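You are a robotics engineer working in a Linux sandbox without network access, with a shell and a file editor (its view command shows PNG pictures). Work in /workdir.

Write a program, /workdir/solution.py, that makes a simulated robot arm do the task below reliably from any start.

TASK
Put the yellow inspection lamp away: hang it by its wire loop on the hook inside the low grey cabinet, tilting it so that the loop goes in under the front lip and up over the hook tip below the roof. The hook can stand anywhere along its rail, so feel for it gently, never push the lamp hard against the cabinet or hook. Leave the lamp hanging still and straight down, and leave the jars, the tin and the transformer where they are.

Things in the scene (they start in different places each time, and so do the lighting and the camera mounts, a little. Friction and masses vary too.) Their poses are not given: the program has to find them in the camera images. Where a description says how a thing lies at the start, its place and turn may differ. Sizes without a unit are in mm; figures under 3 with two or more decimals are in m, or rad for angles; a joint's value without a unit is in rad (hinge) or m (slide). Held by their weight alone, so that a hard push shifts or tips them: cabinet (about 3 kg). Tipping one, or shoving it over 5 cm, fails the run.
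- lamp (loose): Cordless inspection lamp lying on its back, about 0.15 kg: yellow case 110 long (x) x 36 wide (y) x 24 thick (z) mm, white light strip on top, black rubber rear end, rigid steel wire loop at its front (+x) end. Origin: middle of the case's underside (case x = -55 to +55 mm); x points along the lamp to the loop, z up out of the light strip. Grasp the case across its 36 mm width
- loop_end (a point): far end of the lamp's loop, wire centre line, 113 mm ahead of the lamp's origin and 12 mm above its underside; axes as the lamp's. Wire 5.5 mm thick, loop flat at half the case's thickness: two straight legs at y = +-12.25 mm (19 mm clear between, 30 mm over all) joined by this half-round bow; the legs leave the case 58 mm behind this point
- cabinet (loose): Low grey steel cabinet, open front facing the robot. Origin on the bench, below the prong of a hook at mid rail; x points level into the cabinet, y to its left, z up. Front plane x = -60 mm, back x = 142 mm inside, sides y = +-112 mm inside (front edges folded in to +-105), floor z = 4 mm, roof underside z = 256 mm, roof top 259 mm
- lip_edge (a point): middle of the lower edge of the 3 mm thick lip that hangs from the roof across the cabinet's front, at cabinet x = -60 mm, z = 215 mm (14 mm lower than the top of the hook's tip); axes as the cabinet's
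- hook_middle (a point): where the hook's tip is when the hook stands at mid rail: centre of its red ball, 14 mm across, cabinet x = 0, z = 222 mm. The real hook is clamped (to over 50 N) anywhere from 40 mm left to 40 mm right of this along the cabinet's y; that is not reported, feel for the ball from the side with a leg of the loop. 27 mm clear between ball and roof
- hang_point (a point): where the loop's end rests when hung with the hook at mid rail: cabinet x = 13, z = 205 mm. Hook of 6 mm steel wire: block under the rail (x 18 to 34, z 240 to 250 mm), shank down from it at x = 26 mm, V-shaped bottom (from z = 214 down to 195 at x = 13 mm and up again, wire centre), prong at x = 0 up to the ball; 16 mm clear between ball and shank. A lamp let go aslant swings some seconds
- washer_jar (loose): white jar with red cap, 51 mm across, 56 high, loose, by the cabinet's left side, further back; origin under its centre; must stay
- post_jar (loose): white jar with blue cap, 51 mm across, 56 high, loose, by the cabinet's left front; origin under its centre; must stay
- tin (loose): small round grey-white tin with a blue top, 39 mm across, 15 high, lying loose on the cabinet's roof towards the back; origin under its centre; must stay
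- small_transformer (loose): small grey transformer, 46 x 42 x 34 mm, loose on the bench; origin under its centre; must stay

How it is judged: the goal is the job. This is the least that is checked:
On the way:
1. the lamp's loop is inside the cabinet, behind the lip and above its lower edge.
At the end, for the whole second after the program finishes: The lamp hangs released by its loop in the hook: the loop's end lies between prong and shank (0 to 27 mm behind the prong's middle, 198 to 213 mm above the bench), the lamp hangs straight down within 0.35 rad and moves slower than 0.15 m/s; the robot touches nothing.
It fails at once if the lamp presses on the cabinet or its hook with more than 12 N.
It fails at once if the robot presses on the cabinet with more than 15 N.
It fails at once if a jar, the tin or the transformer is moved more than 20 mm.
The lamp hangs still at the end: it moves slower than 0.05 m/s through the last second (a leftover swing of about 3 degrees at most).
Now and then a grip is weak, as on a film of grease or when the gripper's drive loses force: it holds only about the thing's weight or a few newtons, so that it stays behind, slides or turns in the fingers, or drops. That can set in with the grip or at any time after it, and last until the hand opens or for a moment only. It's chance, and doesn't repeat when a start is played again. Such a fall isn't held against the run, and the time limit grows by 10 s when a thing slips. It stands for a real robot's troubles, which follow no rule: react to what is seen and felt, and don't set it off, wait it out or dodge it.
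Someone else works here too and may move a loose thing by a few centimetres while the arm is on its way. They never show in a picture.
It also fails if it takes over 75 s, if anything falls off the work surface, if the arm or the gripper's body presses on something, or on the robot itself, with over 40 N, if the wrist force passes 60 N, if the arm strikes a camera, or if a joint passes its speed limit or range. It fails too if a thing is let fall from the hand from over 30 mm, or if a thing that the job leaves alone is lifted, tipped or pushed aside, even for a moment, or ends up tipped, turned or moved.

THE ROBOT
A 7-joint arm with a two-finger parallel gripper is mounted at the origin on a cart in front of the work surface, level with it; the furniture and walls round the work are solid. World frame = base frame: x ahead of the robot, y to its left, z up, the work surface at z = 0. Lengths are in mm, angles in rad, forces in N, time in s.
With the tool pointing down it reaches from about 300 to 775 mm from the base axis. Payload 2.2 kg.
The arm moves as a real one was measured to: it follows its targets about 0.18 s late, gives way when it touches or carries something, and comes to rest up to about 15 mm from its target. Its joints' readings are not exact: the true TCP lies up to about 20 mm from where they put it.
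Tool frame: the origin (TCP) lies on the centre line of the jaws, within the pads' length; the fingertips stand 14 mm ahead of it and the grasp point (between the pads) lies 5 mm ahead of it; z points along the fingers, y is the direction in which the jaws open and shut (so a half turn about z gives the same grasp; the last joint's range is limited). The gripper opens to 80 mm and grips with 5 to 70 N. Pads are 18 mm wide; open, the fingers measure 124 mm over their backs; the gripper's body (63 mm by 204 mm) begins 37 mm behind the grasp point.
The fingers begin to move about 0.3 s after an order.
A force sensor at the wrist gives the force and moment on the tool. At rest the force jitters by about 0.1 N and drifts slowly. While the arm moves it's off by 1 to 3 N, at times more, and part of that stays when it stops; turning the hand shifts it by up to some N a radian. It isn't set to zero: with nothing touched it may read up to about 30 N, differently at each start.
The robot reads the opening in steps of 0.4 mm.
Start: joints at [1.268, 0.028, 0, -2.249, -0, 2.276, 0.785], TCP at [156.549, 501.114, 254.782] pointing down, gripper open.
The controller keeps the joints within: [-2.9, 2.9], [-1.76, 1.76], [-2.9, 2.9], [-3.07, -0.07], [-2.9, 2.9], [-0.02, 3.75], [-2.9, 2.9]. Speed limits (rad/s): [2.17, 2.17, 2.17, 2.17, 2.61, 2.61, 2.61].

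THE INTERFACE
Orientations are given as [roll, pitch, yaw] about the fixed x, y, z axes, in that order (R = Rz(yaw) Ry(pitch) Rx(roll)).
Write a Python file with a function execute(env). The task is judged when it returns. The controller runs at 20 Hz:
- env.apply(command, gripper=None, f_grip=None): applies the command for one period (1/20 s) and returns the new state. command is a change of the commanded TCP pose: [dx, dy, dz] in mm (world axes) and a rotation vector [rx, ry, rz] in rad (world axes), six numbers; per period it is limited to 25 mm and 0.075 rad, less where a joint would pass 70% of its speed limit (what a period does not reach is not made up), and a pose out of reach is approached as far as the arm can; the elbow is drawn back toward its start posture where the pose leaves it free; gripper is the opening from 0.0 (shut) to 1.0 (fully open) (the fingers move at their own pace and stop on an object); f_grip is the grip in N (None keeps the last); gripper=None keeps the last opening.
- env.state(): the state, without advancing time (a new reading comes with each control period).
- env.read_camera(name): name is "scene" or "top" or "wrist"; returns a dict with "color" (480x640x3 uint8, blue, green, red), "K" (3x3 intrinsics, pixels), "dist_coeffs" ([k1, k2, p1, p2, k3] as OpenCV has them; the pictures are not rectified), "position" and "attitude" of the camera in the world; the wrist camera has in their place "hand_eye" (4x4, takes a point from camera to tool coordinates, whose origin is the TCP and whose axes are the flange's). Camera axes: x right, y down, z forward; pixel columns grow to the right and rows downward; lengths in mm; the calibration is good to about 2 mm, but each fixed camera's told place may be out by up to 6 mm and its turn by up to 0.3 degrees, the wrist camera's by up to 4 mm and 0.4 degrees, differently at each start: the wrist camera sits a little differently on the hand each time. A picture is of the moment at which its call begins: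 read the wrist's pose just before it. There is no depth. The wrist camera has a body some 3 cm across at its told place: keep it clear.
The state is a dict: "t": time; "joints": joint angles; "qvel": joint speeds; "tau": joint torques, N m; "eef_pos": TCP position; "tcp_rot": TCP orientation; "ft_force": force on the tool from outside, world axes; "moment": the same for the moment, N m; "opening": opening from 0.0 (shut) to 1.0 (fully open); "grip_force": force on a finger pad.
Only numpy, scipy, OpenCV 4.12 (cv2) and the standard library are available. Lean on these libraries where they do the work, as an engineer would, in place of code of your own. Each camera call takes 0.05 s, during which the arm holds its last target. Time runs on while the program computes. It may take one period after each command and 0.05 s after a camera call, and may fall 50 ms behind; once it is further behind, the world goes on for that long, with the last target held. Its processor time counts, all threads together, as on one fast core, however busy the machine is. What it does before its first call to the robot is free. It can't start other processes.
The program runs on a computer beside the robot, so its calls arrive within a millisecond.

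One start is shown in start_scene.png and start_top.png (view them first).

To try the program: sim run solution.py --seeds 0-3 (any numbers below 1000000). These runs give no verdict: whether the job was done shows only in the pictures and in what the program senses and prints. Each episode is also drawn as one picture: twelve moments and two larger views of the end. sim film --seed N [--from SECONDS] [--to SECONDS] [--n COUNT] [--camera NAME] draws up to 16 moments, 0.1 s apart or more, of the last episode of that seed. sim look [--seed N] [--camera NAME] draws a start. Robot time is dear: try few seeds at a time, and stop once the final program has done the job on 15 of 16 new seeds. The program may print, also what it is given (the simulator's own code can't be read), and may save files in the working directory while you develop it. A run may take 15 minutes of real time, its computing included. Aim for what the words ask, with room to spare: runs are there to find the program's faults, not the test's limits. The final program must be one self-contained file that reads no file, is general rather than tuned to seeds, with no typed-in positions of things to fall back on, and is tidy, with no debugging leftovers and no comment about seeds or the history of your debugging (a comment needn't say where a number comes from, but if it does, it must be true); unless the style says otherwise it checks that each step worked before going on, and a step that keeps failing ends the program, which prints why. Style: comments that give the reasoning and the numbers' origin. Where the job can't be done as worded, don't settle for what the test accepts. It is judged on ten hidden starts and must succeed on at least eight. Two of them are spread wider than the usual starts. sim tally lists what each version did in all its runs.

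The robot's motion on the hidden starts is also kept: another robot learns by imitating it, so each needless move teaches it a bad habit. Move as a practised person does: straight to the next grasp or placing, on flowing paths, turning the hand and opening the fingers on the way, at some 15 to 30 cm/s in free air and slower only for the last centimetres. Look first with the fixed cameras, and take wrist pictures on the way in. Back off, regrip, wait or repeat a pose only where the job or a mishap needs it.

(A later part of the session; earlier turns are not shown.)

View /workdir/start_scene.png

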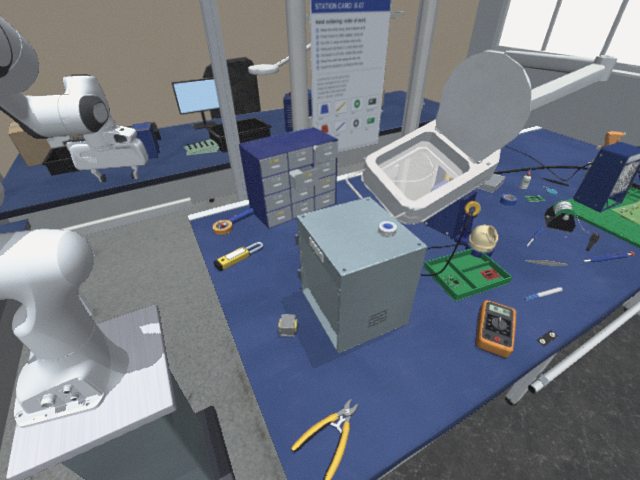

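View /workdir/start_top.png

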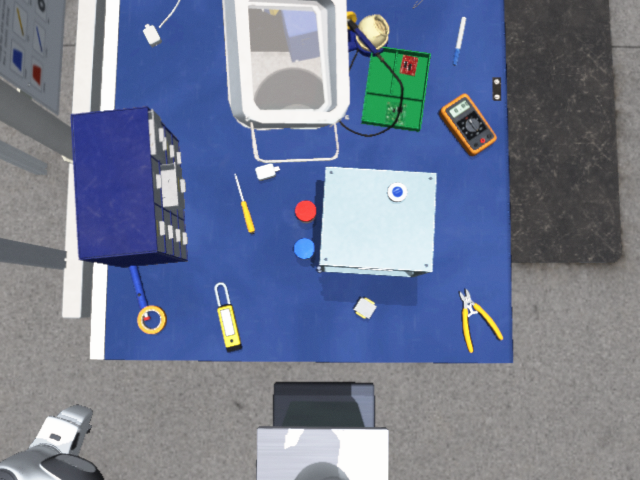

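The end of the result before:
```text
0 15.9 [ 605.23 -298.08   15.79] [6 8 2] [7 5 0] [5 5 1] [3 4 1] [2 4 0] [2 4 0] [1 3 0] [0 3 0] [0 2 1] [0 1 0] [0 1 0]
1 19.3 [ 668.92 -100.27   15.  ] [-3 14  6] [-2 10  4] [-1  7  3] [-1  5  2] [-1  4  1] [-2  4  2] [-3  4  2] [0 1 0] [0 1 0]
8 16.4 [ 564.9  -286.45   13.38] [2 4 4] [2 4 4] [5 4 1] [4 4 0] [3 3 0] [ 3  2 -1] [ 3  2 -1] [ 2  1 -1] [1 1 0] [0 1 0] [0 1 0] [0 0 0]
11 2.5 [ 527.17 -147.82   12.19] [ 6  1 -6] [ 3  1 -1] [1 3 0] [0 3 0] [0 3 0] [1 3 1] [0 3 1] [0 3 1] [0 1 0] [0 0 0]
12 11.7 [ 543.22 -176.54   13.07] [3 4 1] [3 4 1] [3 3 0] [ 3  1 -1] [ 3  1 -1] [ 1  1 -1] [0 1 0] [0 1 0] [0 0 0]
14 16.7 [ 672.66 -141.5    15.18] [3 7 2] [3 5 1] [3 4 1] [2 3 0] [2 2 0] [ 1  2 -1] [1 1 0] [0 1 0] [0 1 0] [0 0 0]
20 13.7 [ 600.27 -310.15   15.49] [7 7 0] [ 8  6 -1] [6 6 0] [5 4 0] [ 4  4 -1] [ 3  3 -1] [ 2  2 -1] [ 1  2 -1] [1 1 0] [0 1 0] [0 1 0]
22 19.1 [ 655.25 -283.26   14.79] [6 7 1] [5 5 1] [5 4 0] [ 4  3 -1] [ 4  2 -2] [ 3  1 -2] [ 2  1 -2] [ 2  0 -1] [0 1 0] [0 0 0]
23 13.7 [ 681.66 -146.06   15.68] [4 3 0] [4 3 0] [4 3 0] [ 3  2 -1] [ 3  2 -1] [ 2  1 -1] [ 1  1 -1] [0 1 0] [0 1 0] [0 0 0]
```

```bash
cd /workdir; cat > build.sh <<'E'
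cat p1.py p2.py p3.py | grep -vE '^\s*(DBG|TR)\(|#DEV' > solution.py
python3 -m py_compile solution.py; python3 -m pyflakes solution.py 2>&1 | head; grep -nE 'DBG|TR\(|CD\(' solution.py; awk 'length>118{print FILENAME": "FNR" long "length}' solution.py; wc solution.py
E
bash build.sh; sed -n '/^class Landmark/,/^    def way_to_cabinet/p' solution.py
```

```bash
cd /workdir; sed -n '/^    def way_to_cabinet/,$p' solution.py
```

```text
solution.py: 948 long 123
solution.py: 1104 long 120
 1233  8388 63648 solution.py
class Landmark:
    """A thing on the bench, placed in the frame that the joint readings give. Those are out by up
    to 20 mm and a degree or two, but alike for nearby postures, so a place seen by the wrist camera
    is right for the hand. It is trusted less the further the joints have moved since."""

    def __init__(self, edges, T):
        self.edges, self.T = edges, T
        self.covariance = spread((12, 12, 8 if edges is LAMP else 4), (1, 1, 2))  # the lamp tells the bench's height
        self.joints = None  # at the last sighting

    @property
    def seen(self):
        return self.joints is not None

    def update(self, view, joints):
        travel = norm(joints - self.joints) if self.seen else 0
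        covariance = self.covariance + spread(0.5 + 5 * travel, 0.05 + 0.3 * travel)
        T, covariance, support = self.edges.fit(view, self.T, covariance)
        found = support > (0.55 if self.edges is LAMP else 0.7)  # the lamp's loop does not show on grey
        if found:
            self.T, self.covariance, self.joints = T, covariance, joints
        return found

    def put(self, T):
        """The thing was laid down at about T. What is known of the bench's slope still holds."""
        self.T, self.covariance = T, self.covariance + spread((5, 3, 1), (0, 0, 2))


# ---------------------------------------------------------------- the job

# The grasp: 13 mm from the rear end keeps the whole 18 mm pad on the case. At a lean of 34 degrees
# and 3.5 mm above the lamp's middle, both the gripper's body over the case and the fingertips over
# the bench keep about 3 mm.
GRASP_X, GRASP_Z, LEAN = -42.0, 3.5, rad(34)
REACH = LOOP_END[0] - GRASP_X  # from the pads to the loop's end
GRIP_FORCE = 65.0  # the lamp's weight acts some 45 mm ahead of the pads and must not turn it
OPEN = 64.0  # 14 mm to each side of the case, yet narrow enough to miss things lying beside it

# The lamp's tilt above level. Under the lip a flat tilt keeps the wrist within reach of a near
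# cabinet. At 44 degrees there are 14 mm to spare between loop over ball and case under lip. At 53
# the gripper's body is still about 10 mm outside the cabinet; any flatter means more swing.
TILT_ENTRY, TILT_HOOK, TILT_RELEASE = rad(38), rad(44), rad(53)
SWEEP_START = RAIL + LEG_TO_BALL + 5  # 5 mm clear of a hook at the rail's left end

# Grasps as (x along the lamp, lean, turn), the preferred first. Only LEANING serves to hang the
# lamp. The others need less room, and serve to move a lamp that lies close to something.
LEANING = (GRASP_X, LEAN, 0.0)
GRASPS = [LEANING, (GRASP_X, LEAN / 2, 0.0)] + [
    (x, lean, turn) for x in (GRASP_X, 0, -GRASP_X) for lean in (0, rad(-18)) for turn in (0, np.pi)]

# Balls (x, y, z, radius) that stand for the robot when clearances are checked: the hand in the tool
# frame, and the forearm's end about the top of the wrist, with x pointing away from the base.
HAND = np.array([(0, y, 0, 13) for y in (-38, 38)]  # fingers
                + [(0, y, -62, 32) for y in (-72, -36, 0, 36, 72)]  # body
                + [(x, y, -36, 5) for x in (-18, 18) for y in np.linspace(-98, 98, 11)]  # its lower edges
                + [(85, -21, -80, 16)]  # camera
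                + [(x, 78, -122, 27) for x in (-14, 14)]  # the knob on the last link
                + [(0, 0, z, 46) for z in (-125, -175, -220, -258)])  # wrist
FOREARM = np.array([(-80, 0, 25, 60), (-80, 80, 25, 55)])


def grasp(x=GRASP_X, lean=LEAN, turn=0.0):
    """The tool's pose in the lamp's frame; the grasp point lies 5 mm ahead of the TCP."""
    return pose((x, 0, GRASP_Z), (0, lean, turn)) @ pose(rpy=(np.pi, 0, np.pi)) @ pose(-5 * Z)


def by_ball(along, above):
    """Cabinet x, z of a point given from the ball's centre, along the tilted lamp and across it."""
    c, s = np.cos(TILT_HOOK), np.sin(TILT_HOOK)
    return along * c - above * s, BALL_Z + along * s + above * c


# Where the loop's end is held to feel for the ball: the ball is abreast of a leg's straight part
# (which begins 12 mm from the end), and the leg a little low, where it would still meet the prong.
FEELER = by_ball(17, -2.5)


class Job:
    def __init__(self, env):
        self.env = env
        self.top = self.top_view()
        self.hand_eye = self.calibrate()
        self.bench = None  # the bench's plane as the joint readings have it, known from the first grasp
        self.lamp = self.on_side = None
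        if not self.spot_lamp(self.top):
            raise Failure("the top camera does not show the lamp")
        self.cabinet = Landmark(CABINET, find_cabinet(self.top))
        self.mat, self.clutter = find_clutter(self.top, self.lamp.T, self.cabinet.T)
        self.clutter += find_drawers(self.top)
        self.arm = Arm(env)
        self.grasped = self.held = None  # the lamp's pose in the tool frame, at the grasp and now
        self.first_fit = None  # what the wrist picture gave for that pose at the grasp
        self.hook_y = None
        self.last_look = self.cabinet_sighted = -np.inf

    # ------------------------------------------------------------ looking and feeling

    def top_view(self):
        shot = self.env.read_camera("top")
        return View(shot, pose(shot["position"], shot["attitude"]))

    def calibrate(self):
        """The wrist camera's told place is out by up to 4 mm; the open pads show by how much."""
        shot = self.env.read_camera("wrist")
        view = View(shot, np.array(shot["hand_eye"], float))
        shift, _, support = PADS.fit(view, np.eye(4), spread(2.5, 0.1))
        return inv(shift) @ view.camera if support > 0.6 else view.camera

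    def wrist_view(self):
        """Returns the view, and the tool's pose and the joints at that moment."""
        state = self.env.state()
        tool = pose(state["eef_pos"], state["tcp_rot"])
        view = View(self.env.read_camera("wrist"), tool @ self.hand_eye)
        body_row = view.project(transform(tool, [(22, 25, -32)]))[0, 1]  # the gripper body's edge
        view.hidden[int(body_row):] = 255
        self.last_look = state["t"]
        return view, tool, np.array(state["joints"])

    def look_due(self, interval):
        return self.arm.time - self.last_look > interval - PERIOD / 2

    def spot_lamp(self, view):
        from_wrist = "hand_eye" in view.shot
        found = find_lamp(view, self.on_bench(view.camera)[2, 3] if from_wrist else 0)
        if found:
            self.lamp, self.on_side = Landmark(LAMP, self.on_bench(found[0], 12)), found[1]
        return bool(found)

    def look_at_lamp(self):
        """Update the lying lamp, searching the whole wrist picture if it is not where it was."""
        view, _, joints = self.wrist_view()
        if not (self.lamp.seen and self.lamp.update(view, joints)):
            if not self.spot_lamp(view):
                return False
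            if not self.on_side:
                self.lamp.update(view, joints)
        return True

    def fit_in_hand(self, view, tool, droop=0.0):
        """The pads fix the lamp's roll and yaw; it can only slide between them and pitch. The fit
        starts from the lamp as grasped, turned nose down about the pads by the angle droop."""
        guess = self.grasped @ pose(GRASP_X * X, droop * Y) @ pose(-GRASP_X * X)
        T, _, support = LAMP.fit(view.relative_to(tool), guess, spread((2, 0.5, 2), (0.05, 3, 0.05)))
        return T, support

    def lamp_in_hand(self, fit):
        """Only the lamp's rear end shows now. That gives its pitch less well than the pictures
        before the grasp did, so a fit serves to tell the change since the grasp."""
        return fit @ inv(self.first_fit) @ self.grasped

    def turned_lamp(self):
        """The lamp's pose in the hand however far it has turned, or None if it is gone."""
        if self.arm.opening < 30:
            return None
        view, tool, _ = self.wrist_view()
        fits = []
        for droop in rad(np.arange(0, 141, 10)):
            fits.append(self.fit_in_hand(view, tool, droop))
            if fits[-1][1] > 0.75 and abs(difference(fits[-1][0], self.grasped)[4] - droop) < rad(5):
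                return self.lamp_in_hand(fits[-1][0])
        return max(fits, key=lambda fit: fit[1])[0]

    def grip_is_weak(self):
        return self.arm.state["grip_force"] < GRIP_FORCE / 3

    def mind_lamp(self, interval):
        """Check the lamp's seat in the fingers, and with the same picture the cabinet's place."""
        if self.arm.opening < 30:
            raise Slipped("the lamp has left the fingers")
        if self.grip_is_weak():
            raise Slipped("the grip has lost its force")
        if not self.look_due(interval):
            return
        view, tool, joints = self.wrist_view()
        fit, support = self.fit_in_hand(view, tool)
        now = self.lamp_in_hand(fit)
        shift = norm(transform(now, LOOP_END) - transform(self.grasped, LOOP_END))
        if shift > 12 or support < 0.6:
            raise Slipped("the lamp has turned in the fingers")
        self.held = now if shift > 3 else self.grasped  # less is within the fit's scatter
        self.look_at_cabinet(view, tool, joints)

    def look_at_cabinet(self, view, tool, joints):
        fingers = np.r_[corners((-10, 10), (-32, 32), (-6, 10)), corners((-12, 12), (-42, 42), (-32,))]
        view.hide(transform(tool, fingers))
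        view.hide(transform(tool @ self.held, corners((RUBBER_END - 1, -25), (-19, 19), (-12, 12))))
        sill = transform(self.cabinet.T, [corners((FRONT + 25,), np.linspace(-SIDE, SIDE, 20), (0,))])
        if view.shows(view.project(sill)).mean() < 0.35:
            return
        if not self.cabinet.update(view, joints):
            anew = Landmark(CABINET, search_cabinet(view, self.on_bench(self.cabinet.T)))
            if not anew.update(view, joints):
                return
            self.cabinet = anew
        self.cabinet_sighted = self.last_look

    def loop_force(self):
        """Force on the loop in the cabinet's axes, worked out from the moment, which over this lever
        is some three times as steady as the force reading. It lacks the part along the lever."""
        sensor = -205 * Z  # the moment is about this point of the tool frame (measured by touches)
        lever = self.arm.tool[:3, :3] @ (transform(self.held, LOOP_END - 10 * X) - sensor) / 1000
        return np.cross(self.arm.load[3:], lever) / (lever @ lever) @ self.cabinet.T[:3, :3]

    def pressing(self, limit):
        """Whether the loop feels more than the limit, or the hand 2 N more (its error in motion)."""
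        return norm(self.loop_force()) > limit or norm(self.arm.load[:3]) > limit + 2

    # ------------------------------------------------------------ places

    def on_bench(self, T, height=0.0):
        """The pose with T's place and heading that lies flat, at this height above the bench."""
        x, y, _, _, _, yaw = coordinates(T)
        flat = pose((x, y, height), yaw * Z)
        return flat if self.bench is None else self.bench @ flat

    def loop_position(self, held=None):
        held = self.held if held is None else held
        return transform(inv(self.cabinet.T) @ self.arm.tool @ held, LOOP_END)

    def loop_frames(self):
        """For Arm.follow: waypoints are poses of the loop's end in the cabinet's frame."""
        self.arm.tip = transform(self.held, LOOP_END)
        return self.cabinet.T, inv(self.held @ pose(LOOP_END))

    def hook_frames(self):
        """The same, with y counted from the hook."""
        base, offset = self.loop_frames()
        return base @ pose(self.hook_y * Y), offset

    def loop_at(self, xz, y, tilt=TILT_HOOK):
        """Waypoint of the loop's end. Where the cabinet is turned far from the arm's bearing, joint 7
        would reach its limit; a few degrees of sideways lean hand that turn to joint 5 (the factors
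        come from a kinematic model of the arm). The lamp is let go without that lean."""
        hand = self.cabinet.T @ pose((-105, -RAIL, 0))
        excess = np.clip(bearing(hand) - coordinates(hand)[5] + 0.35, -0.45, 0)
        roll = 0.4 * excess if tilt < TILT_RELEASE else 0
        return coordinates(pose((xz[0], y, xz[1]), (roll, 0, 0)) @ pose(rpy=(0, -tilt, 0)))

    def clearance(self, tool, balls=HAND):
        """Least gap to the cabinet (whose hinges add 8 mm on the left) and the other things."""
        gaps = []
        for T, low, high in [(self.cabinet.T, (FRONT, -SIDE, 0), (BACK, SIDE + 8, ROOF))] + self.clutter:
            centres = transform(inv(T) @ tool, balls[:, :3])
            gaps.append(norm(centres - np.clip(centres, low, high), axis=1) - balls[:, 3])
        return np.min(gaps)

    def room_for(self, lamp, x, lean, turn):
        """Clearance of a grasp, or -1 if joint 7 or the wrist could not take it up."""
        aside = wrapped(bearing(lamp) - coordinates(lamp)[5] - turn - 2) + 2
        if not -0.8 < aside < (1.8 if lean else 4.6):
            return -1.0
        tool = lamp @ grasp(x, lean, turn)
        wrist = tool @ pose(-210 * Z)
        return min(self.clearance(tool), self.clearance(pose(wrist[:3, 3], bearing(wrist) * Z), FOREARM))

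    def best_grasp(self, margin):
        """The first grasp that has the margin of room, else the roomiest."""
        rooms = []
        for option in GRASPS:
            rooms.append(self.room_for(self.lamp.T, *option))
            if rooms[-1] > margin:
                break
        if max(rooms) < min(margin, 0):
            raise Failure("the lamp lies where the hand cannot reach it")
        return GRASPS[np.argmax(rooms)]

    def shift_hand(self, shifts, speed, watch=None):
        """Move the hand without turning it, by shifts from where it is along the cabinet's axes."""
        base = self.cabinet.T
        frames = base, inv(base) @ self.arm.goal
        return self.arm.follow(lambda: frames, [((*shift, 0, 0, 0), speed) for shift in shifts], watch)

    # ------------------------------------------------------------ taking the lamp

    def pick_up(self):
        # The margin covers the top camera's error; a grasp that has fitted before needs none.
        margin = -8 if self.lamp.seen else 8
        for _ in range(8):
            if self.on_side:
                self.tip_over()
                continue
            choice = self.take(margin)
            margin = margin if choice else 20  # the hand may have touched something
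            if choice == LEANING:
                if self.measure_grasp():
                    return
            elif choice:
                self.move_to_free_spot()
        raise Failure("the lamp could not be grasped")

    def take(self, margin):
        """Come down on the lamp, looking on the way, and close the jaws. Returns the grasp made, or
        None if the lamp turned out to lie otherwise or something was touched."""
        arm, choice, sighted = self.arm, self.best_grasp(margin), False

        def frames():
            return self.lamp.T @ pose(choice[0] * X, choice[2] * Z), grasp(0, choice[1])

        def watch(progress):
            nonlocal choice, sighted
            left = len(way) - progress  # 2 at the viewpoint, 1 just above the lamp
            if left > 1.8:
                arm.tare()
            if 0.2 < left < 2.15 and self.look_due(0.25):
                before, in_view = self.lamp, self.look_at_lamp()
                sighted |= in_view
                if self.on_side or not (in_view or left > (1 if sighted else 1.6)):
                    return True
                if self.lamp is not before:  # found anew: there must be height left to steer there
                    if left < 1.2 and norm(self.lamp.T[:2, 3] - before.T[:2, 3]) > 8:
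                        return True
                    if self.room_for(self.lamp.T, *choice) < -8:  # less may be the readings' error
                        turn, choice = choice[2], self.best_grasp(margin)
                        return choice[2] != turn
            return left < 2.3 and norm(arm.load[:3]) > 8

        x, lean, turn = choice
        base, offset = frames()
        here = coordinates(inv(base) @ arm.tool @ inv(offset))
        way = [(np.zeros(6), 70)]
        astride = all(np.abs(here[[0, 1, 2, 5]]) < (50, 8, 50, 0.12))
        if astride and self.lamp.seen and self.look_at_lamp():
            sighted = True
            if abs(here[4]) > 0.1:  # the fingertips stray some mm while the hand turns: raise them
                way = [(share * here + (0, 0, 8 + 14 * abs(here[4]), 0, 0, 0), 70) for share in (0.85, 0.15)] + way
        else:
            # At the viewpoint the hand is upright over the lamp's near end: the camera sees all of it.
            ahead = GRASP_X - x * np.cos(turn) + lean * (45 if lean > 0 else 125)
            way = [((ahead, 0, 125, 0, -max(lean, 0), 0), 260), ((0, 0, 35, 0, -0.15 * max(lean, 0), 0), 160)] + way
            if here[2] < 50:  # first lift the fingers clear
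                way.insert(0, ((*here[:2], 60, *here[3:]), 180))
        arm.tip = np.zeros(3)
        arm.tare()
        arm.step(gripper=OPEN / 80)
        if not arm.follow(frames, way, watch, tolerance=2):
            if not sighted:
                self.search_lamp()
            return None
        arm.set_fingers(0, GRIP_FORCE)
        if 33 < arm.opening < 39:
            if self.bench is None:
                self.bench = self.lamp.T @ inv(self.on_bench(self.lamp.T, 12))
                self.cabinet.T = self.on_bench(self.cabinet.T)
            return choice
        arm.set_fingers(OPEN)
        return None

    def measure_grasp(self):
        """Find the lamp's pose in the closed hand. Its pitch is that of the lamp lying on the bench;
        the jaws have squared and centred it, and the picture gives its place between them."""
        view, tool, _ = self.wrist_view()
        x, _, z, _, pitch, _ = coordinates(grasp() @ inv(tool) @ self.lamp.T @ pose(GRASP_X * X))
        guess = inv(grasp()) @ pose((x, 0, z), pitch * Y) @ pose(-GRASP_X * X)
        self.grasped = self.held = LAMP.fit(view.relative_to(tool), guess, spread((2, 1, 2), 0.05))[0]
        self.first_fit, support = self.fit_in_hand(view, tool)
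        if support < 0.6 or norm((grasp() @ self.held)[:3, 3]) > 5:
            self.arm.set_fingers(OPEN)
            return False
        self.lamp.T = tool @ self.held
        return True

    # ------------------------------------------------------------ hanging it

    def way_to_cabinet(self):
```

```text
    def way_to_cabinet(self):
        """Lift, then swing round the cabinet's left front corner, no wider than needed. The last
        waypoint is high enough for the wrist camera to see the cabinet's floor past the lamp."""
        base, offset = self.loop_frames()
        lifted = coordinates(inv(base) @ self.arm.goal @ inv(offset)) + (-10, 0, 80, 0, rad(-6), 0)
        balls = np.r_[HAND, [(*self.arm.tip, 16)]]
        for y in np.clip(lifted[1], SWEEP_START + 5, 170) + np.arange(0, 161, 40):
            via = self.loop_at((-95, 250), y, rad(40))
            between = lifted + np.outer(np.linspace(0.3, 1, 6), via - lifted)
            if all(self.clearance(base @ pose(p[:3], p[3:]) @ offset, balls) > 35 for p in between) or y > lifted[1]:
                break
        return [(lifted, 170), (via, 250)]

    def bring_inside(self):
        """Carry the lamp over, pass the loop 16 mm under the lip and push it up beside the rail's end."""
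        arm = self.arm
        way_in = [(self.loop_at((-76, 195), SWEEP_START + 3, TILT_ENTRY), 170),
                  (self.loop_at((-45, 196), SWEEP_START, rad(41)), 100),
                  (self.loop_at(FEELER, SWEEP_START), 80)]
        approach = self.way_to_cabinet()

        def watch(progress):
            entering = progress - len(approach)
            if entering < 0.5:
                arm.tare()
            self.mind_lamp(0.25)
            return self.pressing(2.5) or (entering > 0.9 and arm.time - self.cabinet_sighted > 1.5)

        for _ in range(3):
            if arm.follow(self.loop_frames, approach + way_in, watch, tolerance=4):
                return
            print("The way into the cabinet was not clear; backing out to look again.")
            arm.follow(self.loop_frames, [(self.loop_at((-50, 195), SWEEP_START), 60)] * int(self.loop_position()[0] > -50)
                       + [(self.loop_at((-105, 200), SWEEP_START, TILT_ENTRY), 100)])
            self.cabinet = Landmark(CABINET, self.on_bench(find_cabinet(self.top_view())))
            approach = [(self.loop_at((-95, 300), 30, rad(48)), 120)]
        raise Failure("the loop could not be brought into the cabinet")

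    def feel_for_hook(self, place):
        """Sweep the loop to the right until its right leg touches the ball."""
        start, end = self.loop_position()[1], LEG_TO_BALL - RAIL - 12
        self.hook_y, side = None, [0.0]
        self.arm.tare()

        def watch(_):
            # The arm's own jolts can read as 0.5 N or so, but unlike a touch they do not last.
            side.append(self.loop_force()[1])
            if min(side[-2:]) > 0.7 or side[-1] > 2:
                self.hook_y = self.loop_position()[1] - LEG_TO_BALL
                return True
            if side[-1] < 0.7:
                self.mind_lamp(0.6)
            return self.pressing(2.5)

        self.arm.follow(self.loop_frames, [(self.loop_at(place, y), 22) for y in (start - 4, end + 4, end)], watch)
        return self.hook_y is not None

    def hook_on(self):
        """Lift the loop round and over the ball, lower it between ball and shank, steepen the lamp,
        and set the loop down in the V. If it catches, or nothing carries it, go back the same way."""
        arm, passed, slipped = self.arm, 0, False
        # Over the ball the wire's centre keeps 14 mm or more from the ball's, 4 more than touching.
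        over = [(self.loop_at(by_ball(12, 5), LEG_TO_BALL + 4), 35),
                (self.loop_at(by_ball(7, 14), LEG_TO_BALL + 1), 30),
                (self.loop_at(by_ball(10, 14), 0), 40),
                (self.loop_at(by_ball(15, 7), 0), 20),
                (self.loop_at(by_ball(16, -2), 0), 20),
                (self.loop_at((14.5, 220), 0), 25),
                (self.loop_at((HANG_X, HANG_Z + 9), 0, TILT_RELEASE), 10)]

        def threading(progress):
            nonlocal passed, slipped
            passed = int(progress)
            if passed >= 3:  # give way sideways, so that the ball centres the loop
                side = self.loop_force()[1]
                self.hook_y += 0.4 * (side - np.clip(side, -0.5, 0.5))
            try:
                self.mind_lamp(0.4)
            except Slipped:
                slipped = True
            # Once the loop is over the ball, a weak grip only lets it down into the hook: carry on.
            return (slipped and passed < 3) or arm.opening < 30 or self.pressing(3.5 if passed else 6)

        def landed(_):
            support.append(self.loop_force()[2])
            return min(support[-3:]) > 0.6 or self.pressing(3)

        carried, support = False, [0.0]
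        if arm.follow(self.hook_frames, over, threading):
            arm.tare()
            down = [(self.loop_at((HANG_X, HANG_Z - 8), 0, TILT_RELEASE), 12)]
            carried = not arm.follow(self.hook_frames, down, landed, tolerance=1) and support[-1] > 0.6
        now = self.turned_lamp()
        if now is None:  # it has dropped, perhaps onto the hook: the look after letting go will tell
            return True
        if slipped or norm(self.loop_position(now) - self.loop_position()) > 5:
            x, y, z = self.loop_position(now)
            if abs(x - HANG_X) < 12 and abs(y - self.hook_y) < 10 and HANG_Z - 10 < z < BALL_Z + 6:
                return True
            raise Slipped("the lamp has turned in the fingers")
        x, _, z = self.loop_position()
        if carried and abs(x - HANG_X) < 10 and abs(z - HANG_Z) < 8:
            return True
        print("The loop is not in the hook; feeling for it again.")
        back = over[:passed][::-1] + [(self.loop_at(by_ball(-10, 2), LEG_TO_BALL + 6), 40)]
        arm.follow(self.hook_frames, back, lambda progress: progress > 1 and self.pressing(6))
        return False

    def hang(self):
        self.bring_inside()
        place = FEELER
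        for _ in range(3):
            if self.feel_for_hook(place):
                if self.hook_on():
                    return
                y, back = min(SWEEP_START + 4, self.hook_y + LEG_TO_BALL + 14), []
            else:
                print("The loop did not meet the ball; feeling lower, for the hook's wire.")
                y, place = SWEEP_START + 4, by_ball(14, -12)
                back = [(self.loop_at(by_ball(-25, -5), self.loop_position()[1]), 60)]
            again = [(self.loop_at(by_ball(-25, -5), y), 80), (self.loop_at(place, y), 50)]
            self.arm.tare()
            if not self.arm.follow(self.loop_frames, back + again, lambda _: self.pressing(4), tolerance=2):
                raise Failure("the loop is caught inside the cabinet")
        raise Failure("the loop could not be put on the hook")

    def let_go(self):
        """Open, and draw the hand up and back to where its camera sees the hanging lamp."""
        self.arm.set_fingers(OPEN)
        self.arm.tip = np.zeros(3)
        self.shift_hand([(-35, 0, 80)], 150)

    def hanging_lamp(self):
        """Cabinet x, y of the lower end of the yellow case if it shows below the hook, else None."""
        view = self.wrist_view()[0].relative_to(self.cabinet.T)
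        space = corners((FRONT, 110), (self.hook_y - 45, self.hook_y + 45), (40, 150))
        region = cv2.fillConvexPoly(np.zeros_like(view.hidden), cv2.convexHull(np.int32(view.project(space))), 255)
        mask = cv2.morphologyEx(view.yellow() & region & ~view.hidden, cv2.MORPH_OPEN, np.ones((3, 3), np.uint8))
        columns = np.flatnonzero(mask.any(0))
        if len(columns) < 15:
            return None
        row = int(np.percentile(mask[:, columns].argmax(0), 25))  # the picture is upside down
        column = np.nonzero(mask[row:row + 12])[1].mean()
        return view.on_plane((column, row), HANG_Z - LOOP_END[0] + RUBBER_SEAM)[0]

    def await_rest(self, deadline):
        """The hand cannot reach the hanging lamp to steady it, so watch the swing die away. The
        allowed 3 degrees are 8 mm at the case's lower end; wait for less than half of that."""
        track = []
        while self.arm.time < deadline:
            self.arm.step()
            track = track[-9:] + [self.hanging_lamp()]  # a second: more than one swing of 0.7 s
            places = [place for place in track if place is not None]
            if len(track) == 10 and not places:
                raise Slipped("the lamp does not hang on the hook")
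            if len(places) == 10:
                swing = norm(np.ptp(places, axis=0)) / 2
                if swing < 3.5:
                    if norm(np.mean(places, axis=0) - (HANG_X - 12, self.hook_y)) > 25:
                        raise Slipped("the lamp has come to rest, but not straight below the hook")
                    return
        raise Failure("the lamp is still swinging and time is up")

    # ------------------------------------------------------------ after a mishap

    def lay_down(self):
        """Put a lamp that is turning in the fingers back on the bench. The pads go down an arc about
        the loop's place, so a dangling loop meets the bench first and the bench turns the lamp flat."""
        arm, offset = self.arm, inv(self.grasped @ pose(GRASP_X * X))
        x, y, z = (inv(self.lamp.T @ pose(GRASP_X * X)) @ arm.tool @ inv(offset))[:3, 3]
        if np.hypot(x, y) < 70 and z < 100:  # hardly under way: straight back down
            way = [((0, 0, min(z, 20), 0, 0, 0), 130)]
        else:
            carry = REACH + 70  # a dangling loop passes over the jars
            crest = pose((REACH, 0, carry - 12), rad(-45) * Y)
            self.lamp.T = self.free_spot(arm.tool[:2, 3], pose(GRASP_X * X) @ crest @ offset)
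            _, y, z = transform(inv(self.cabinet.T) @ arm.tool, 5 * Z)
            shifts, back = [], 0
            if y < SIDE + 40:  # the loop has to come out under the lip first
                loop = self.loop_position(self.turned_lamp())
                back, up = min(-40, FRONT - 25 - loop[0]), min(carry - z, 195 - loop[2])
                if loop[0] > FRONT - 10:
                    shifts = [(-25, 0, up), (back + 5, 0, up)]
            # Then up, and sideways until the gripper's body is past the cabinet's corner.
            shifts += [(back, 0, carry - z), (back, max(10, SIDE + 110 - y), carry - z)]
            to_spot = inv(self.lamp.T @ pose(GRASP_X * X))
            way = [(coordinates(to_spot @ pose(self.cabinet.T[:3, :3] @ shift) @ arm.tool @ inv(offset)), 150)
                   for shift in shifts] + [(coordinates(crest), 180)]
            way += [((REACH * (1 - np.cos(a)), 0, REACH * np.sin(a), 0, -a / 2, 0), 130) for a in rad([90, 70, 45, 20])]

        def watch(progress):
            # Turning the lamp flat may take some force, but the cabinet and its hook must get little.
            landing = progress > len(way) - 4
            if 2 < progress and not landing:
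                arm.tare()
            return arm.opening < 30 or norm(arm.load[:3]) > (20 if landing else 7)

        arm.tare()
        frames = self.lamp.T @ pose(GRASP_X * X), offset
        arm.follow(lambda: frames, way + [(np.zeros(6), 60)], watch, tolerance=2)

    def recover(self):
        """After a slip: get the lamp out of the hand and find where it lies."""
        arm = self.arm
        arm.tip = np.zeros(3)
        arm.halt()
        if 30 < arm.opening < 45:
            self.lay_down()
        arm.set_fingers(OPEN)
        if norm((arm.tool @ self.grasped - self.lamp.T)[:3, 3]) < 90:  # laid down, or stayed behind
            self.lamp.put(self.lamp.T)
        else:
            self.search_lamp()

    def search_lamp(self):
        """Look for a fallen lamp from above. If the arm hides it, the upright hand's camera should
        see it. Failing that, swing the arm about its base, out of the top camera's way."""
        arm = self.arm
        if self.spot_lamp(self.top_view()):
            return
        frames = np.eye(4), grasp(0, 0)
        x, y, _, _, _, yaw = coordinates(arm.goal @ inv(frames[1]))
        viewpoint = coordinates(pose((x, y, 220), yaw * Z) @ pose(-15 * X))
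        arm.follow(lambda: frames, [(viewpoint, 200)], tolerance=10)
        if self.spot_lamp(self.wrist_view()[0]) or self.spot_lamp(self.top_view()):
            return
        drawn_in = pose((350, 0, 300), (yaw - bearing(arm.goal)) * Z)
        turns = np.linspace(bearing(arm.goal), 1.2, 4)
        arm.follow(lambda: frames, [(coordinates(pose(rpy=turn * Z) @ drawn_in), 260) for turn in turns[1:]])
        if not self.spot_lamp(self.top_view()):
            raise Failure("the lamp has fallen where the cameras do not show it")

    def bare(self, lamp):
        """Whether the first top picture shows only mat within 12 mm of a lamp at this pose."""
        footprint = corners(np.arange(-68, 129, 7), np.arange(-30, 31, 6), (0,))
        pixels = np.float32(self.top.project([transform(lamp, footprint)]))
        return cv2.remap(self.mat, pixels, None, cv2.INTER_NEAREST).all()

    def free_spot(self, near, tool):
        """The place on bare mat nearest to `near` that has ample room for the leaning grasp, and for
        the given tool pose (in the lamp's frame) by which the lamp gets there."""
        yaw = np.clip(coordinates(self.lamp.T)[5], -0.2, 0.2)
        places = corners(np.arange(400, 541, 20), np.arange(40, 301, 20), (0,))
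        for place in places[norm(places[:, :2] - near, axis=1).argsort()]:
            spot = self.on_bench(pose(place, yaw * Z), 12)
            if self.bare(spot) and self.room_for(spot, *LEANING) > 28 and self.clearance(spot @ tool) > 20:
                return spot
        raise Failure("there is no free place to lay the lamp")

    def move_to_free_spot(self):
        """Move the grasped lamp to where the leaning hand has room, and let go of it there."""
        arm, start = self.arm, coordinates(self.lamp.T)
        tool = inv(self.lamp.T) @ arm.tool
        spot = self.free_spot(start[:2], tool)
        end = coordinates(spot)
        between = np.linspace(start, end, 6)[2:]
        if abs(end[5] - start[5]) < 0.7 and all(self.bare(pose(p[:3], p[3:])) for p in between):
            way = [(start + share * (end - start) + (0, 0, 12, 0, 0, 0), 120) for share in (0.1, 0.95)]
        else:  # high enough to pass over the jars
            way = [(start + (0, 0, 75, 0, 0, 0), 150)]
            x, y, _ = (inv(self.cabinet.T) @ self.lamp.T)[:3, 3]
            if y < SIDE + 60 and x > FRONT - 140:  # draw it clear of the cabinet before turning it
                way.append((way[0][0] + np.r_[self.cabinet.T[:3, 0] * (FRONT - 140 - x), 0, 0, 0], 200))
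            way += [(end + (0, 0, z, 0, 0, 0), speed) for z, speed in ((75, 170), (12, 130))]
        way.append((end, 50))

        def watch(progress):
            # Stop on the bench, or if the lamp is lost, or the grip is weak before it is lifted.
            if progress < len(way) - 1:
                arm.tare()
            lifted = norm((arm.tool @ inv(tool))[:3, 3] - start[:3]) > 10
            return arm.load[2] > 4 or arm.opening < 30 or (self.grip_is_weak() and not lifted)

        arm.follow(lambda: (np.eye(4), tool), way, watch, tolerance=3)
        self.lamp.put(self.on_bench(arm.tool @ inv(tool), 12))
        arm.set_fingers(OPEN)

    def tip_over(self):
        """A lamp that fell on its narrow side is tipped flat by a push on its upper edge."""
        arm, lamp = self.arm, self.lamp.T
        strokes = [(x, lean, turn, side) for x in (0, -35, 35) for lean in (0, rad(-18))
                   for turn in (0, np.pi) for side in (-1, 1)]

        def room(stroke):
            *hold, side = stroke
            return min(25, *(self.room_for(lamp @ pose((0, side * y, 20)), *hold) for y in (-45, 15)))

        x, lean, turn, side = stroke = max(strokes, key=room)
        if room(stroke) < 5:
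            raise Failure("the lamp lies on its side where the hand cannot reach it")
        arm.step(gripper=0)
        # The fingertips pass 27 mm above the bench: under the standing case's top, over the fallen one's.
        way = [((0, side * y, z, 0, 0, 0), speed)
               for y, z, speed in ((-42, 90, 250), (-42, 21, 120), (5, 21, 50), (10, 170, 200))]
        arm.follow(lambda: (lamp, grasp(x, lean, turn)), way)
        arm.set_fingers(OPEN)
        self.lamp, self.on_side = Landmark(LAMP, lamp @ pose(side * 30 * Y)), False
        self.look_at_lamp()


def execute(env):
    try:
        job, deadline = Job(env), 73.0  # the last of the 75 s is needed for the judging
        for _ in range(4):
            try:
                job.pick_up()
                job.hang()
                job.let_go()
                job.await_rest(deadline)
                print("The lamp hangs still on the hook.")
                return
            except Slipped as mishap:
                print(f"Mishap: {mishap}; taking it again.")
                deadline += 10
                job.recover()
        raise Failure("the lamp keeps slipping")
    except Failure as failure:
        print(f"Stopped: {failure}.")
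```

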